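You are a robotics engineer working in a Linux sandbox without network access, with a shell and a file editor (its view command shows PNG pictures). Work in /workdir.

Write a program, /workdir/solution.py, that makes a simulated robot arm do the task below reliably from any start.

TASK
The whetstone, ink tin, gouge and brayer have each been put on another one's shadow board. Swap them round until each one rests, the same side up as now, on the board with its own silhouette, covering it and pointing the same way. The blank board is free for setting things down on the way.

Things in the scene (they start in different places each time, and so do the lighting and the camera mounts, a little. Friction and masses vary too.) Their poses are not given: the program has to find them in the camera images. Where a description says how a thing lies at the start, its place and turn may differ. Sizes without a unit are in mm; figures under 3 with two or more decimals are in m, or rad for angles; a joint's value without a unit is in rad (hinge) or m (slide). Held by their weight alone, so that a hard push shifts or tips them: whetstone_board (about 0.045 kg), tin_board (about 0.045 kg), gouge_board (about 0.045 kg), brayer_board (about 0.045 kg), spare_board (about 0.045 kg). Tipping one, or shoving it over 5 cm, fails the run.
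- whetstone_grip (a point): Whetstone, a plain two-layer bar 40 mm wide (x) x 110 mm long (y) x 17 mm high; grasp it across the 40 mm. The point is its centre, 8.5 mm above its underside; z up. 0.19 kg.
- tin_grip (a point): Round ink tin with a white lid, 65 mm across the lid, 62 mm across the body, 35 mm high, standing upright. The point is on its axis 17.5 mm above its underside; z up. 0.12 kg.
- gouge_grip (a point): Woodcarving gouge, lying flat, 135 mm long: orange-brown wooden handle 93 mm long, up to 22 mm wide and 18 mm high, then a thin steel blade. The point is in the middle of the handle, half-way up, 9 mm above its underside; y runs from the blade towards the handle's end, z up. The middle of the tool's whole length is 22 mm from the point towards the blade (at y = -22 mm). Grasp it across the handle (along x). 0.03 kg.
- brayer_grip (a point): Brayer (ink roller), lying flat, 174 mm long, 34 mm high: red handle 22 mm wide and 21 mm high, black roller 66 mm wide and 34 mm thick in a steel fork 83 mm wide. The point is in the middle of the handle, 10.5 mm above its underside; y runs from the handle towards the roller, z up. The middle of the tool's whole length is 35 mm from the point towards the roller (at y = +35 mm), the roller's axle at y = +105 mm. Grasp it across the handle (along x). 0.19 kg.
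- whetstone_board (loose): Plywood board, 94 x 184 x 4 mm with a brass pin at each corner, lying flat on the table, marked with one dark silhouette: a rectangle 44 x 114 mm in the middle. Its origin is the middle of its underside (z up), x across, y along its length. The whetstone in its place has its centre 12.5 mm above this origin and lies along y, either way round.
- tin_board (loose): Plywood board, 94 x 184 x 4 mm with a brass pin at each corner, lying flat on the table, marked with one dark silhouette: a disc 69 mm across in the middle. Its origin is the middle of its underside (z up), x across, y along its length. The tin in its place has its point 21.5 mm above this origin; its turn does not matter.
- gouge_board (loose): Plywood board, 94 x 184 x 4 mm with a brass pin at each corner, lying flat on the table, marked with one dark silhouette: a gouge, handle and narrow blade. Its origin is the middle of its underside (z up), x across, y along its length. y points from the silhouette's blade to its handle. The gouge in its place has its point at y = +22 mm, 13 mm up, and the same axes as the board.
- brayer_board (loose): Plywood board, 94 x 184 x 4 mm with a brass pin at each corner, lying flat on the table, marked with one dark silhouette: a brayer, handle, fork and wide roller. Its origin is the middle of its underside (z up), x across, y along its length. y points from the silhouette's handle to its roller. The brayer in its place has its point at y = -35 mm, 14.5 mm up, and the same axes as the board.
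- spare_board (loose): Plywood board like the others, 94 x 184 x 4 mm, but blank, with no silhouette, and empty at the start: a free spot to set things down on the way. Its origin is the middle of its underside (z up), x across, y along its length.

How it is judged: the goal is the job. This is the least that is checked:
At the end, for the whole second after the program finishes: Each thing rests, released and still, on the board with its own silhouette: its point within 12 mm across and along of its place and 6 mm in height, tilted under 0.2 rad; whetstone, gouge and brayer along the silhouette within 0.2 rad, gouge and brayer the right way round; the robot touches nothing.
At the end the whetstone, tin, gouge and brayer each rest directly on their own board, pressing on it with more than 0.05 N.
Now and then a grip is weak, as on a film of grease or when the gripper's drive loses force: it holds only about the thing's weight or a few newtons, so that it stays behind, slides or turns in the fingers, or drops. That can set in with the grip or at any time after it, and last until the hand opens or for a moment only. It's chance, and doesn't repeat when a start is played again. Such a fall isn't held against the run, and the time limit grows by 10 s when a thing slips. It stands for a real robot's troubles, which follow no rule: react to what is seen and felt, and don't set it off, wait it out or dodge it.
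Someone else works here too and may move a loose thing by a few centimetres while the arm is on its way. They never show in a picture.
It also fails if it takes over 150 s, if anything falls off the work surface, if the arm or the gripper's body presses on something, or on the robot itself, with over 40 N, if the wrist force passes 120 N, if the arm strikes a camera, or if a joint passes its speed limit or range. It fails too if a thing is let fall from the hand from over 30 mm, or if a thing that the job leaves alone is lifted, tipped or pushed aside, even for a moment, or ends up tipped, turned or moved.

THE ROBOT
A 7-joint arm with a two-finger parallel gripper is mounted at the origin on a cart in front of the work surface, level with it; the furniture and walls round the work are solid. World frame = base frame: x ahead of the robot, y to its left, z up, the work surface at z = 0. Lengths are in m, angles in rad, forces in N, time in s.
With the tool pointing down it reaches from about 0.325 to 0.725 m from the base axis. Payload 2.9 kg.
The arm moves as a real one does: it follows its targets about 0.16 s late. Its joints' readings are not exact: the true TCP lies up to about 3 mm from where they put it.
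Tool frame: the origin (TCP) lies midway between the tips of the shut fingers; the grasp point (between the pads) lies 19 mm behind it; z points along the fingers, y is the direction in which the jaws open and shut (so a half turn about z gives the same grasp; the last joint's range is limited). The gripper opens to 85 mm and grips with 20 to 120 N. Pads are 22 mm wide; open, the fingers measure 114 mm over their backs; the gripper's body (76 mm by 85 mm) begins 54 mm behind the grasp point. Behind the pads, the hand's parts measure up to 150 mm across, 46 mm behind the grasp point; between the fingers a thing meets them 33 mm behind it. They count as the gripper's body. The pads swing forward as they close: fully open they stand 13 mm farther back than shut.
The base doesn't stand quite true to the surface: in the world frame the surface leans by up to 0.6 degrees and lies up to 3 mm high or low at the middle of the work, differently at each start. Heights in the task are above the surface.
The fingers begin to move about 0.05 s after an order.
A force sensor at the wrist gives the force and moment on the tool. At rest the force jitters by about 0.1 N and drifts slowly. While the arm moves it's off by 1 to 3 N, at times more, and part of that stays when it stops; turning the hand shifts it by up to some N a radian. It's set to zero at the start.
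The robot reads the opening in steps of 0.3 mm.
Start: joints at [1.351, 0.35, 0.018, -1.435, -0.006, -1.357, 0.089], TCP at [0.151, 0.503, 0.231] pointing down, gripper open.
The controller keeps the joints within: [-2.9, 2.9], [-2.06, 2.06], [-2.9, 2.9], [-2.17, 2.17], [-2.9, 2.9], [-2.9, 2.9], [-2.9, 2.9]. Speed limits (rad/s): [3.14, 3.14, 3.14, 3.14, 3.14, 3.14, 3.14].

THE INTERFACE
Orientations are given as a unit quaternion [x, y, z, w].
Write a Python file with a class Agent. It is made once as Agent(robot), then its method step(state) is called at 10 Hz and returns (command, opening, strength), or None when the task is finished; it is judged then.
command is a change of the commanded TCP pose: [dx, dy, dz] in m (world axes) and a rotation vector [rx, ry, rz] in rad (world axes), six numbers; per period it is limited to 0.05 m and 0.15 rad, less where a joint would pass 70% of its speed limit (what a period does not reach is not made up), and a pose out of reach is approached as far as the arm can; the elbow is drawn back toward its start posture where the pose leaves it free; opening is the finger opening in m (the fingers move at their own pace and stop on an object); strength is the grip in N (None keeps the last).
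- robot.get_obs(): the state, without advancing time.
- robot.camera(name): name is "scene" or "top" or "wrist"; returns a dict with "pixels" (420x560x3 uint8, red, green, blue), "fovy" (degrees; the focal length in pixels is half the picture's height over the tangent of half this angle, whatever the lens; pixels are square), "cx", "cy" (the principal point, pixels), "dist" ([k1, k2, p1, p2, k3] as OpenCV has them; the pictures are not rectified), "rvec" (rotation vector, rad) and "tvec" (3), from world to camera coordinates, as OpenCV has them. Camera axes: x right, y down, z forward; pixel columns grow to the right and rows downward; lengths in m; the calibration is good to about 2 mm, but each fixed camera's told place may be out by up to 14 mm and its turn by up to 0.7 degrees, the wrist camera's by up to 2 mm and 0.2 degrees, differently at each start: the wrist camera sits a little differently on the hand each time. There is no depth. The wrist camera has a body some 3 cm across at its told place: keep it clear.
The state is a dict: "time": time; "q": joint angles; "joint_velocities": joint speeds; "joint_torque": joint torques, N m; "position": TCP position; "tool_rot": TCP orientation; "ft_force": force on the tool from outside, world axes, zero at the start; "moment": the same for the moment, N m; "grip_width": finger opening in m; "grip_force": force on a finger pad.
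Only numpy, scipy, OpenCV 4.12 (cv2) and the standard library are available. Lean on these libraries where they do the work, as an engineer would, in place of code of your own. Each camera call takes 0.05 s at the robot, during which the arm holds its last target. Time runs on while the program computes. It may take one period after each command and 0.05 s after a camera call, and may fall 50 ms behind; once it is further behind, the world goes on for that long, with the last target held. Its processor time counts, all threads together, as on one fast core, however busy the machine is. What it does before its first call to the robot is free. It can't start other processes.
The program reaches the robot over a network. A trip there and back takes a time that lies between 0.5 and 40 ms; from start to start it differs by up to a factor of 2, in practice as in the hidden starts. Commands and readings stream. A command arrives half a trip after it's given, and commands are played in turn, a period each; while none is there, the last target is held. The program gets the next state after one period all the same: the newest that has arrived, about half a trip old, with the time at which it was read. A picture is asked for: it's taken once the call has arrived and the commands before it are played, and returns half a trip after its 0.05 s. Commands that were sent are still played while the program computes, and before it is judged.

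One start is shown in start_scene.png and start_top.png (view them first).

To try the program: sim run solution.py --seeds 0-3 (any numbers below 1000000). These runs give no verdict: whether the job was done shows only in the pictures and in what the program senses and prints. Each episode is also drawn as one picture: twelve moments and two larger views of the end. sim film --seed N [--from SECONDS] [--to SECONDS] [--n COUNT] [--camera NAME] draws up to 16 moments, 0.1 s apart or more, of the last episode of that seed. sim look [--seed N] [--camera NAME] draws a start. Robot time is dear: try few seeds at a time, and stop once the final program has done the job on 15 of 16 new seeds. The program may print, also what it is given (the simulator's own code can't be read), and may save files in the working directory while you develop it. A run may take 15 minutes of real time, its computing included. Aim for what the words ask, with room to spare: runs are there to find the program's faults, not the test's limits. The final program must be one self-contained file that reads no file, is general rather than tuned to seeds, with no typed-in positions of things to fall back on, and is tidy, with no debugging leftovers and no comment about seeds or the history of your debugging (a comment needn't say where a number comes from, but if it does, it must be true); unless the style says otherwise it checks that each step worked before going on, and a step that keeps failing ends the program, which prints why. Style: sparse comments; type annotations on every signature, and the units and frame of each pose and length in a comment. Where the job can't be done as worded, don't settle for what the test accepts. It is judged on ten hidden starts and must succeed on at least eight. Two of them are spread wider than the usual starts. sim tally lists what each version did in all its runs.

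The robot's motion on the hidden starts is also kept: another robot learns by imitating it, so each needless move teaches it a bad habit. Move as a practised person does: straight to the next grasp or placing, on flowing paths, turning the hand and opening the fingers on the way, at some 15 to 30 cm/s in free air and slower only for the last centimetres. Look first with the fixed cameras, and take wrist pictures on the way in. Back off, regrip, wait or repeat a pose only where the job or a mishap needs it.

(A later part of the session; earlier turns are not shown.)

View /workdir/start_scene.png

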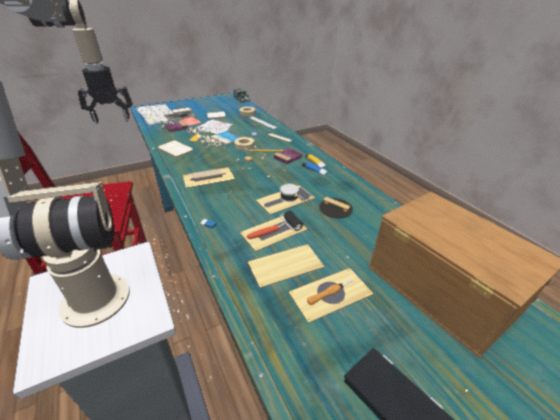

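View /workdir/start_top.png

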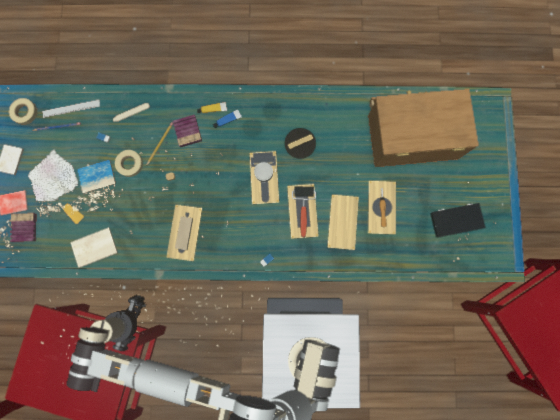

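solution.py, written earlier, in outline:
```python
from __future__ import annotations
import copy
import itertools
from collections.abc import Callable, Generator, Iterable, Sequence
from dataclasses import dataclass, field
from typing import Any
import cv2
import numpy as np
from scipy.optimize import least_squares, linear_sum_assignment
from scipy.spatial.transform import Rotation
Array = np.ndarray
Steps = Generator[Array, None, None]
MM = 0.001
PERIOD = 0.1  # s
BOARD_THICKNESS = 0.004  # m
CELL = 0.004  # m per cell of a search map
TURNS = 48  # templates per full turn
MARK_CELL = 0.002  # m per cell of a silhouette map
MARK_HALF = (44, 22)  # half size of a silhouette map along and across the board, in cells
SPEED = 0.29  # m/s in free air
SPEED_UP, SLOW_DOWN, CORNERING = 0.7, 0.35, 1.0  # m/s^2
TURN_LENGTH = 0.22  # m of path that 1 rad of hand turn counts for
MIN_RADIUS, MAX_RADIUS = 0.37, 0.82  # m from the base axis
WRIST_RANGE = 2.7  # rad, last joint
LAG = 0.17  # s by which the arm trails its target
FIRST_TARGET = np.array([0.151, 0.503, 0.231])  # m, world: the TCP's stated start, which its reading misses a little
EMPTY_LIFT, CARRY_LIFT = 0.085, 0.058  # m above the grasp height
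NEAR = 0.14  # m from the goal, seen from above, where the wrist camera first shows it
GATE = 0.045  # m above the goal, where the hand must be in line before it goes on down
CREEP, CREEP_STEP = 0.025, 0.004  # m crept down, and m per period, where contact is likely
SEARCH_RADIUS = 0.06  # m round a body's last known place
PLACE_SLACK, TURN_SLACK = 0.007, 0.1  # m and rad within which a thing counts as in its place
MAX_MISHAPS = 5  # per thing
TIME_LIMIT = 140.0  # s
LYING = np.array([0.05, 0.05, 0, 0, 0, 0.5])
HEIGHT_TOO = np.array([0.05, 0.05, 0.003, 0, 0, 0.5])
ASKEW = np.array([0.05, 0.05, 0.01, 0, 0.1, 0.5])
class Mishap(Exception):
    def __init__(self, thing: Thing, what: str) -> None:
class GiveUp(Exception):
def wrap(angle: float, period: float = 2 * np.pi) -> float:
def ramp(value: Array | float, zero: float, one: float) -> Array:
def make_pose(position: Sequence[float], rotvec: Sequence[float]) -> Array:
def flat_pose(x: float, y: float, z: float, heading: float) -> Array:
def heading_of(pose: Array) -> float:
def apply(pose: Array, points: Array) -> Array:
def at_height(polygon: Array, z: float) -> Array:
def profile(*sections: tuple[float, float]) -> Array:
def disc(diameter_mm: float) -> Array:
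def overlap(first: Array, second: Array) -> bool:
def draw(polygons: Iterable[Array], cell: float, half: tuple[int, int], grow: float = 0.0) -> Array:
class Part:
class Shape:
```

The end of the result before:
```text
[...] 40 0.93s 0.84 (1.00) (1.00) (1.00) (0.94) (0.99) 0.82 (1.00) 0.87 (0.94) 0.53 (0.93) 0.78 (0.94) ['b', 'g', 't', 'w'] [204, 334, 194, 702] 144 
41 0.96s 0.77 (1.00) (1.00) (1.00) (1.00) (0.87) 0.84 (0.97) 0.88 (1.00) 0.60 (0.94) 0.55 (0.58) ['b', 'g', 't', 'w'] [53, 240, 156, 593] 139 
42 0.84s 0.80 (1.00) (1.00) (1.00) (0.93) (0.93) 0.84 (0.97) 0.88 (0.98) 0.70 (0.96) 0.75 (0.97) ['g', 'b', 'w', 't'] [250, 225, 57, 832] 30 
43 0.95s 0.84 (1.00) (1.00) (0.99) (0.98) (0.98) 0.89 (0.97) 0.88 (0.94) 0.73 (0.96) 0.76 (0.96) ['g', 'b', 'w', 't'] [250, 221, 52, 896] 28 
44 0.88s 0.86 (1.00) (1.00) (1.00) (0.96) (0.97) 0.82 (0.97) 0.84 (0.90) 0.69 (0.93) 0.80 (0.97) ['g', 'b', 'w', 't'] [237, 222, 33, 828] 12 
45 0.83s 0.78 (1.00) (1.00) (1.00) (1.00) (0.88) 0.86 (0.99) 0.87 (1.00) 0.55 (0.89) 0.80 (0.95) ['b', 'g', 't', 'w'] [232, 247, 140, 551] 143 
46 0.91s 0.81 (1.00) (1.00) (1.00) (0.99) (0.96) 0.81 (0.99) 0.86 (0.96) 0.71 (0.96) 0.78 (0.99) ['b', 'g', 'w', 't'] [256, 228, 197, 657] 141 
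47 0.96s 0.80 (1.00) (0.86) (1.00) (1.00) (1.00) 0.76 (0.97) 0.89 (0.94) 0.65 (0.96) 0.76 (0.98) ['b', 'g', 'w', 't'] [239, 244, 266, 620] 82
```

```bash
cd /workdir && cat dev/t_top.py; python3 dev/t_top.py 0 48 | cut -c1-4,110- 
```

```text
import sys;sys.path.insert(0,'.')
import time;t0=time.time()
import solution as S, numpy as np, cv2, pickle, glob
print('import',time.time()-t0)
base=pickle.load(open(sorted(glob.glob('data/p0*'))[1],'rb'))['top']
out=[];rec=[]
sc=[]
osw=S.sweep; ofit=S.fit
def sw(*a):
    r=osw(*a); sc.append('%.2f'%r[:,0].max()); return r
def ft(*a):
    r=ofit(*a); sc.append('(%.2f)'%r[1]); return r
S.sweep=sw;S.fit=ft
seeds=range(int(sys.argv[1]),int(sys.argv[2]))
for i in seeds:
    shot=dict(base,pixels=cv2.imread(f'looks/top_{i}.png')[...,::-1].copy()); sc.clear()
    t=time.process_time(); v=S.View(shot)
    try: b=S.Bench(v)
    except LookupError as e: print(i,'FAIL',e,sc); continue
    t=time.process_time()-t
    on={th.name:[k for k,h in b.homes.items() if b.covers(th,h)] for th in b.things}
    hd=[S.wrap(S.heading_of(b.place_on(th,b.homes[th.name]))) for th in b.things[2:]]+[S.heading_of(th.pose) for th in b.things[2:]]
    mar=[]
    for k,n in enumerate(S.KINDS):
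        vv=b.homes[n].votes; mar.append(int(vv[k].max()-max(0,np.delete(vv.max(1),k).max())))
    gv=b.homes['gouge'].votes[2]
    print(i,'%.2fs'%t,' '.join(sc),[x[0][0] if len(x)==1 else x for x in on.values()],mar,int(abs(gv[0]-gv[1])),'DIR' if max(map(abs,hd))>1 else '')
    rec+=[[*x.pose[:2,3],S.wrap(S.heading_of(x.pose),np.pi),k=='spare'] for k,x in b.homes.items()]
    im=cv2.resize(shot['pixels'][...,::-1],None,fx=2,fy=2,interpolation=cv2.INTER_CUBIC)
    for sh,p in [(S.BOARD,x.pose) for x in b.boards]+[(x.kind.shape,x.pose) for x in b.things]:
        for u in v.project(S.apply(p,sh.points)): im[int(u[1]*2+1),int(u[0]*2+1)]=(255,0,255)
    out.append(im[230:560,270:890])
while len(out)%3: out.append(out[0]*0)
cv2.imwrite('m.png',np.vstack([np.hstack(out[i:i+3]) for i in range(0,min(len(out),15),3)]))
np.save('data/boards.npy',rec)
impo
0 0.', 'w'] [202, 261, 183, 634] 139 
1 0.', 't'] [142, 239, 204, 573] 123 
2 0.', 't'] [289, 256, 158, 610] 133 
3 0.', 't'] [213, 237, 42, 580] 19 
4 1.', 't'] [214, 237, 27, 827] 16 
5 0.', 'w'] [128, 311, 207, 698] 124 
6 1.', 't'] [235, 278, 45, 925] 20 
7 1.', 't'] [213, 305, 50, 891] 25 
8 0.', 'w'] [192, 242, 207, 666] 117 
9 1.', 'w'] [155, 248, 27, 794] 14 
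10 1w', 't'] [166, 227, 29, 822] 9 
11 1w', 't'] [203, 301, 52, 868] 25 
12 1w', 't'] [95, 210, 41, 797] 17 
13 0t', 'w'] [160, 292, 41, 937] 17 
14 0t', 'w'] [212, 264, 27, 944] 9 
15 0t', 'w'] [237, 310, 202, 754] 144 
16 0t', 'w'] [160, 278, 192, 606] 140 
17 0w', 't'] [255, 260, 176, 698] 125 
18 0w', 't'] [188, 219, 147, 651] 140 
19 0t', 'w'] [96, 245, 35, 764] 20 
20 0t', 'w'] [174, 244, 164, 541] 131 
21 1t', 'w'] [138, 205, 35, 727] 9 
22 0w', 't'] [120, 220, 31, 763] 13 
23 1w', 't'] [133, 192, 126, 566] 81 
24 0t', 'w'] [140, 317, 30, 922] 13 
25 1t', 'w'] [189, 307, 31, 929] 9 
26 1w', 't'] [273, 209, 17, 884] 1 
27 1t', 'w'] [259, 281, 194, 677] 130 
28 0t', 'w'] [245, 278, 43, 802] 21 
29 1t', 'w'] [36, 262, 14, 790] 8 
30 0w', 't'] [281, 238, 165, 590] 145 
31 0t', 'w'] [109, 242, 186, 635] 136 
32 0w', 't'] [224, 245, 57, 871] 26 
33 0t', 'w'] [210, 257, 131, 569] 139 
34 0t', 'w'] [192, 308, 27, 884] 8 
35 0t', 'w'] [161, 279, 29, 853] 11 
36 0t', 'w'] [162, 274, 187, 632] 120 
37 0w', 't'] [274, 285, 42, 763] 13 
38 1w', 't'] [254, 219, 201, 677] 131 
39 1t', 'w'] [154, 284, 49, 833] 22 
40 0t', 'w'] [204, 334, 194, 702] 144 
41 0t', 'w'] [53, 240, 156, 593] 139 
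42 1w', 't'] [250, 225, 57, 832] 30 
43 1w', 't'] [250, 221, 52, 896] 28 
44 1w', 't'] [237, 222, 33, 828] 12 
45 0t', 'w'] [232, 247, 140, 551] 143 
46 0w', 't'] [256, 228, 197, 657] 141 
47 0w', 't'] [239, 244, 266, 620] 82
```

```bash
cd /workdir && cat > dev/t_mark.py <<'E'
import sys;sys.path.insert(0,'.')
import solution as S, numpy as np, cv2, pickle, glob, os
np.set_printoptions(precision=0,suppress=True,linewidth=200)
for f in sorted(glob.glob('data/run_*.pkl'),key=os.path.getmtime)[-10:]:
    log,pics,ev,tt=pickle.load(open(f,'rb')); print(f)
    for k in range(len(pics)):
        if pics[k][1]!='wrist': continue
        es=[e for e in ev if e[1]==k]
        b=[e for e in es if e[2]=='locate' and e[3]=='board' and e[5] is not None]
        held=[e for e in es if e[2].startswith('held')]
        th=[e for e in es if e[2]=='locate' and e[3]=='whetstone' and e[5] is not None]
        if not b or not(held or th): continue
        shot=dict(pics[k][2]); shot['pixels']=cv2.imdecode(shot['pixels'],1)
        v=S.View(shot); tool=v.pose@tt
        v=v.without([S.apply(tool,S.PALM)]+[S.apply(tool,s) for s in S.finger_solids(pics[k][3]['grip_width'])])
        e=(held or th)[0]
        v=v.without(S.KINDS[e[3]].shape.footprint(e[5]))
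        votes=np.tensordot(S.MARKS,v.evidence(v.patch(b[0][5],S.MARK_CELL,S.MARK_HALF),'mark'))
        if held or votes.max(1).argmax()==2: print(' ',k,'held' if held else 'under',e[3],'h%.1f'%S.heading_of(b[0][5]),votes.ravel(),S.ROLES[votes.max(1).argmax()] if votes.max()>0 else 'spare')
E
python3 dev/t_mark.py
```

```text
data/run_2276.pkl
  8 held brayer h-0.1 [-1192. -1192.  -802.  -802.  -633.  -633. -1518. -1679.] spare
  9 held brayer h-0.1 [-742. -742. -603. -603. -369. -298. -971. -929.] spare
  14 held whetstone h-0.1 [535. 535. 197. 197. 277. 221. 110. 247.] whetstone
  15 held whetstone h-0.1 [1196. 1196.  489.  489.  490.  469.  -68.  266.] whetstone
  16 held whetstone h-0.1 [ 813.  813.  426.  426.  340.  366. -294.  254.] whetstone
  22 held brayer h0.1 [  16.   16. -211. -211.  219.  280. 1047.  347.] brayer
  29 held gouge h-0.1 [-1262. -1262.  -929.  -929.  -632.  -630. -1268. -1576.] spare
  30 held gouge h-0.1 [-1259. -1259.  -903.  -903.  -633.  -633. -1630. -1378.] spare
  36 held tin h-0.1 [  95.   95.  503.  503.  108.  -13. -870.  -94.] tin
  37 held tin h-0.1 [ -36.  -36.  324.  324.   58.  -55. -940. -170.] tin
  44 held gouge h-0.1 [-106. -106. -164. -164.  579.  416. -419. -489.] gouge
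  45 held gouge h-0.1 [-109. -109. -163. -163.  577.  415. -371. -183.] gouge
data/run_7332.pkl
  9 held tin h0.1 [-1262. -1262.  -934.  -934.  -630.  -633. -1587. -1323.] spare
  10 held tin h0.1 [ -902.  -902.  -762.  -762.  -397.  -498. -1301.  -741.] spare
  18 held brayer h0.0 [  77.   77. -221. -221.  474.  454. 1478.   17.] brayer
  19 held brayer h0.0 [ 100.  100. -138. -138.  419.  334.  760.   84.] brayer
  25 held tin h0.1 [ 174.  174.  608.  608.  151.   35. -828.  -51.] tin
  26 held tin h0.1 [ -50.  -50.  310.  310.   51.  -62. -930. -165.] tin
  28 under whetstone h-0.1 [ -37.  -37. -168. -168.   22.   15. -722. -516.] gouge
  29 under whetstone h-0.1 [ -33.  -33. -197. -197.   39.   28. -777. -597.] gouge
  33 held whetstone h0.1 [-1262. -1262.  -934.  -934.  -633.  -633. -1642. -1502.] spare
  34 held whetstone h0.1 [-1045. -1045.  -745.  -745.  -532.  -585. -1461.  -979.] spare
  35 under whetstone h0.1 [-123. -123. -214. -214.  -32.  -55. -892. -832.] spare
  42 held gouge h-0.1 [-131. -131. -179. -179.  575.  409. -439. -451.] gouge
  43 held gouge h-0.1 [-120. -120. -143. -143.  566.  400. -348.  -55.] gouge
  49 held whetstone h-0.1 [ 424.  424.  149.  149.  126.  141. -584.   97.] whetstone
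  50 held whetstone h-0.1 [ 553.  553.  249.  249.  211.  227. -323.  186.] whetstone
data/run_5217.pkl
  9 held brayer h0.0 [-1241. -1241.  -870.  -870.  -629.  -628. -1522. -1668.] spare
  10 held brayer h0.0 [-707. -707. -611. -611. -384. -306. -916. -855.] spare
  17 held whetstone h0.1 [ 848.  848.  382.  382.  347.  377. -331.  309.] whetstone
  18 held whetstone h0.1 [ 635.  635.  308.  308.  280.  301. -356.  236.] whetstone
  24 held brayer h-0.0 [ 178.  178. -186. -186.  472.  486. 1413.  291.] brayer
  32 held tin h0.0 [-1227. -1227.  -933.  -933.  -619.  -628. -1564. -1092.] spare
  33 held tin h0.0 [ -850.  -850.  -705.  -705.  -395.  -485. -1285.  -761.] spare
  41 held gouge h-0.1 [ -98.  -98. -157. -157.  585.  421. -422. -483.] gouge
  42 held gouge h-0.1 [ -61.  -61.  -65.  -65.  587.  425. -293.  -63.] gouge
  48 held tin h-0.0 [ 101.  101.  493.  493.  119.   -1. -864.  -84.] tin
  49 held tin h-0.0 [  11.   11.  394.  394.   62.  -56. -916. -141.] tin
data/run_5087.pkl
  12 held gouge h-0.4 [-1255. -1255.  -931.  -931.  -633.  -633. -1670. -1676.] spare
  13 held gouge h-0.4 [-1256. -1256.  -925.  -925.  -633.  -633. -1656. -1357.] spare
  15 under whetstone h0.1 [ -45.  -45. -127. -127.   54.   34. -704. -459.] gouge
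  16 under whetstone h0.1 [ -57.  -57. -183. -183.   40.   31. -756. -483.] gouge
  19 held whetstone h-0.1 [1235. 1235.  503.  503.  462.  472. -211. -234.] whetstone
  20 held whetstone h-0.0 [ 847.  847.  384.  384.  371.  379. -283.  131.] whetstone
  29 held gouge h0.1 [ -29.  -29. -121. -121.  601.  437.  -92. -442.] gouge
  30 held gouge h0.1 [  -1.   -1. -107. -107.  608.  449. -286.    3.] gouge
  38 held tin h-0.4 [-1144. -1144.  -922.  -922.  -521.  -585. -1445.  -901.] spare
  39 held tin h-0.4 [ -805.  -805.  -697.  -697.  -368.  -461. -1247.  -623.] spare
  46 held brayer h0.1 [ 198.  198. -161. -161.  481.  488. 1301.  288.] brayer
  54 held tin h-0.1 [ 179.  179.  914.  914.   93.   94. -723. -704.] tin
  55 held tin h-0.1 [ 324.  324.  910.  910.  242.  166. -702. -169.] tin
data/run_4699.pkl
  7 held tin h0.2 [-1262. -1262.  -934.  -934.  -623.  -610. -1194. -1378.] spare
  8 held tin h0.2 [-1105. -1105.  -934.  -934.  -483.  -566. -1414.  -867.] spare
  16 held brayer h0.1 [  57.   57. -238. -238.  477.  461. 1318.  164.] brayer
  17 held brayer h0.1 [  40.   40. -231. -231.  370.  325.  715.  138.] brayer
  19 under whetstone h-0.1 [ -74.  -74. -177. -177.   25.    0. -765. -580.] gouge
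  20 under whetstone h-0.1 [ -65.  -65. -204. -204.   32.    6. -828. -632.] gouge
  24 held whetstone h0.1 [1175. 1175.  462.  462.  454.  453. -288. -290.] whetstone
  25 held whetstone h0.1 [1126. 1126.  476.  476.  500.  470. -147.  297.] whetstone
  31 held gouge h-0.1 [-171. -171. -203. -203.  529.  365. -416. -127.] gouge
  32 held gouge h-0.1 [-105. -105. -128. -128.  487.  352. -354.   21.] gouge
  40 held tin h0.1 [ 283.  283.  861.  861.  218.  138. -733. -158.] tin
  41 held tin h0.1 [ 205.  205.  624.  624.  162.   51. -796.  -58.] tin
  48 held gouge h-0.1 [-401. -401. -439. -439.   42.  -25. -866. -186.] gouge
  49 held gouge h-0.1 [-431. -431. -434. -434.    1.  -71. -904. -369.] gouge
data/run_3233.pkl
  10 held tin h-0.2 [-1069. -1069.  -916.  -916.  -487.  -566. -1413.  -756.] spare
  11 held tin h-0.2 [ -789.  -789.  -676.  -676.  -370.  -459. -1254.  -617.] spare
  18 held brayer h0.1 [  12.   12. -222. -222.  273.  330.  803.  262.] brayer
  26 held tin h0.1 [ 132.  132.  873.  873.   87.   89. -401. -896.] tin
  27 held tin h0.1 [ 269.  269.  898.  898.  195.  129. -761. -255.] tin
  33 held gouge h-0.2 [-1262. -1262.  -934.  -934.  -624.  -630. -1575. -1261.] spare
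  34 held gouge h-0.2 [-1262. -1262.  -934.  -934.  -581.  -609. -1524. -1082.] spare
  36 under whetstone h-0.1 [ -80.  -80. -210. -210.   70.   32.  -21. -683.] gouge
  37 under whetstone h-0.1 [ -84.  -84. -213. -213.   56.   32. -757. -756.] gouge
  41 under whetstone h-0.1 [-118. -118. -206. -206.   47.   29. -758. -617.] gouge
  42 under whetstone h-0.1 [-122. -122. -218. -218.   45.   28. -763. -649.] gouge
  43 under whetstone h-0.1 [ -76.  -76. -210. -210.   43.   27. -768. -739.] gouge
  47 held whetstone h-0.1 [ 489.  489.  171.  171.  153.  165. -550.  129.] whetstone
  48 held whetstone h-0.1 [ 333.  333.   83.   83.  108.  114. -358.   57.] whetstone
  54 held gouge h-0.1 [  27.   27.   21.   21.  229.  151.  168. -582.] gouge
  55 held gouge h-0.0 [-288. -288. -294. -294.  281.  187. -111. -400.] gouge
data/run_4161.pkl
  7 held brayer h-0.1 [-190. -190.    0.    0.  -65. -153. -900. -268.] spare
  15 held tin h-0.1 [ 146.  146.  896.  896.   85.   85. -921. -988.] tin
  16 held tin h-0.1 [ 311.  311.  762.  762.  243.  138. -713.  -63.] tin
  24 held brayer h-0.0 [ 139.  139. -208. -208.  503.  496. 1558.   43.] brayer
  25 held brayer h-0.0 [  88.   88. -169. -169.  423.  373.  982.   76.] brayer
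  27 under whetstone h0.0 [ -88.  -88. -151. -151.   59.   31. -697. -718.] gouge
  28 under whetstone h-0.0 [ -86.  -86. -191. -191.   43.   25. -772. -575.] gouge
  29 under whetstone h0.0 [ -75.  -75. -211. -211.   32.   21. -787. -750.] gouge
  32 held whetstone h-0.1 [ -668.  -668.  -522.  -522.  -296.  -375. -1169.  -544.] spare
  33 held whetstone h-0.1 [-388. -388. -342. -342. -189. -227. -786. -374.] spare
  40 held gouge h0.0 [-112. -112. -166. -166.  580.  411. -363. -493.] gouge
  41 held gouge h0.0 [-134. -134. -174. -174.  569.  401. -429. -234.] gouge
  48 held whetstone h-0.1 [1174. 1174.  460.  460.  454.  453. -271. -164.] whetstone
  49 held whetstone h-0.1 [1086. 1086.  488.  488.  495.  477. -157.  313.] whetstone
data/run_2981.pkl
  2 under whetstone h-0.0 [ -83.  -83. -186. -186.   79.   36. -288. -701.] gouge
  3 under whetstone h-0.0 [ -25.  -25. -206. -206.   49.   25. -763. -769.] gouge
  4 under whetstone h-0.0 [ -19.  -19. -205. -205.   35.   19. -782. -762.] gouge
  7 held whetstone h-0.2 [-1262. -1262.  -934.  -934.  -633.  -633. -1647. -1451.] spare
  8 held whetstone h-0.2 [-1208. -1208.  -929.  -929.  -595.  -620. -1535. -1031.] spare
  15 held gouge h-0.0 [-283. -283. -272. -272.  437.  303. -550. -379.] gouge
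  16 held gouge h-0.0 [-207. -207. -230. -230.  492.  346. -474.  -83.] gouge
  23 held whetstone h-0.1 [1075. 1075.  411.  411.  454.  450. -117. -255.] whetstone
  24 held whetstone h-0.1 [ 910.  910.  490.  490.  422.  430. -261.  297.] whetstone
  31 held brayer h-0.2 [-1262. -1262.  -934.  -934.  -633.  -633. -1608. -1370.] spare
  39 held tin h-0.1 [  61.   61.  701.  701.   54.   59. -983. -692.] tin
  40 held tin h-0.1 [ 279.  279.  755.  755.  240.  145. -725. -133.] tin
  47 held brayer h0.1 [  44.   44. -265. -265.  456.  448. 1216.  -39.] brayer
  48 held brayer h0.1 [  49.   49. -171. -171.  410.  323.  753.   90.] brayer
data/run_0615.pkl
  7 held brayer h-0.3 [-1256. -1256.  -929.  -929.  -626.  -625. -1666. -1668.] spare
  8 held brayer h-0.3 [ -738.  -738.  -579.  -579.  -353.  -292. -1018. -1006.] spare
  10 under whetstone h0.1 [ -10.  -10.  -96.  -96.   30.   14. -702. -168.] gouge
  11 under whetstone h0.1 [ -11.  -11. -166. -166.   29.   15. -798. -480.] gouge
  12 under whetstone h0.1 [ -52.  -52. -201. -201.   30.   16. -809. -701.] gouge
  15 held whetstone h-0.1 [1214. 1214.  486.  486.  457.  455. -279. -275.] whetstone
  16 held whetstone h-0.1 [1105. 1105.  570.  570.  463.  468. -196.  190.] whetstone
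  23 held gouge h0.1 [ -67.  -67. -141. -141.  598.  435. -325. -259.] gouge
  24 held gouge h0.1 [ -55.  -55. -135. -135.  588.  431. -309.   67.] gouge
  31 held tin h-0.1 [ 296.  296.  766.  766.  204.  103. -753.    1.] tin
  32 held tin h-0.1 [  10.   10.  389.  389.   84.  -29. -891. -125.] tin
  37 held tin h-0.1 [-175. -175.  150.  150.  -51. -151. -996. -260.] tin
  38 held tin h-0.1 [-103. -103.  255.  255.   -4. -113. -974. -208.] tin
  46 held brayer h-0.0 [ 153.  153. -199. -199.  507.  505. 1469.  190.] brayer
  47 held brayer h-0.0 [ 119.  119. -158. -158.  383.  387. 1035.  230.] brayer
data/run_9536.pkl
  7 held gouge h0.0 [-1262. -1262.  -932.  -932.  -633.  -633. -1674. -1678.] spare
  8 held gouge h0.0 [-1262. -1262.  -933.  -933.  -633.  -633. -1628. -1422.] spare
  15 held tin h0.0 [ 165.  165.  910.  910.  105.   96. -859. -447.] tin
  16 held tin h0.0 [ 296.  296.  729.  729.  230.  123. -731.  -36.] tin
  23 held brayer h-0.0 [ 148.  148. -205. -205.  447.  474. 1348.  280.] brayer
  26 under whetstone h-0.1 [ -23.  -23. -123. -123.   33.   12. -796. -704.] gouge
  27 under whetstone h-0.1 [ -66.  -66. -192. -192.   32.    9. -835. -503.] gouge
  28 under whetstone h-0.1 [-118. -118. -207. -207.   32.   10. -826. -658.] gouge
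  33 under whetstone h0.0 [-214. -214. -244. -244.  124.  110. -221. -442.] gouge
  34 under whetstone h0.0 [-381. -381. -288. -288.  141.   50. -648. -582.] gouge
  35 under whetstone h0.0 [-275. -275. -215. -215.   62.  -30. -752. -178.] gouge
  38 held whetstone h0.1 [1155. 1155.  504.  504.  479.  465. -109.  336.] whetstone
  39 held whetstone h0.1 [ 842.  842.  451.  451.  331.  348. -254.  273.] whetstone
  46 held gouge h-0.1 [ -74.  -74. -151. -151.  559.  413.  165. -398.] gouge
  47 held gouge h-0.1 [-105. -105. -160. -160.  579.  419. -354. -264.] gouge
```

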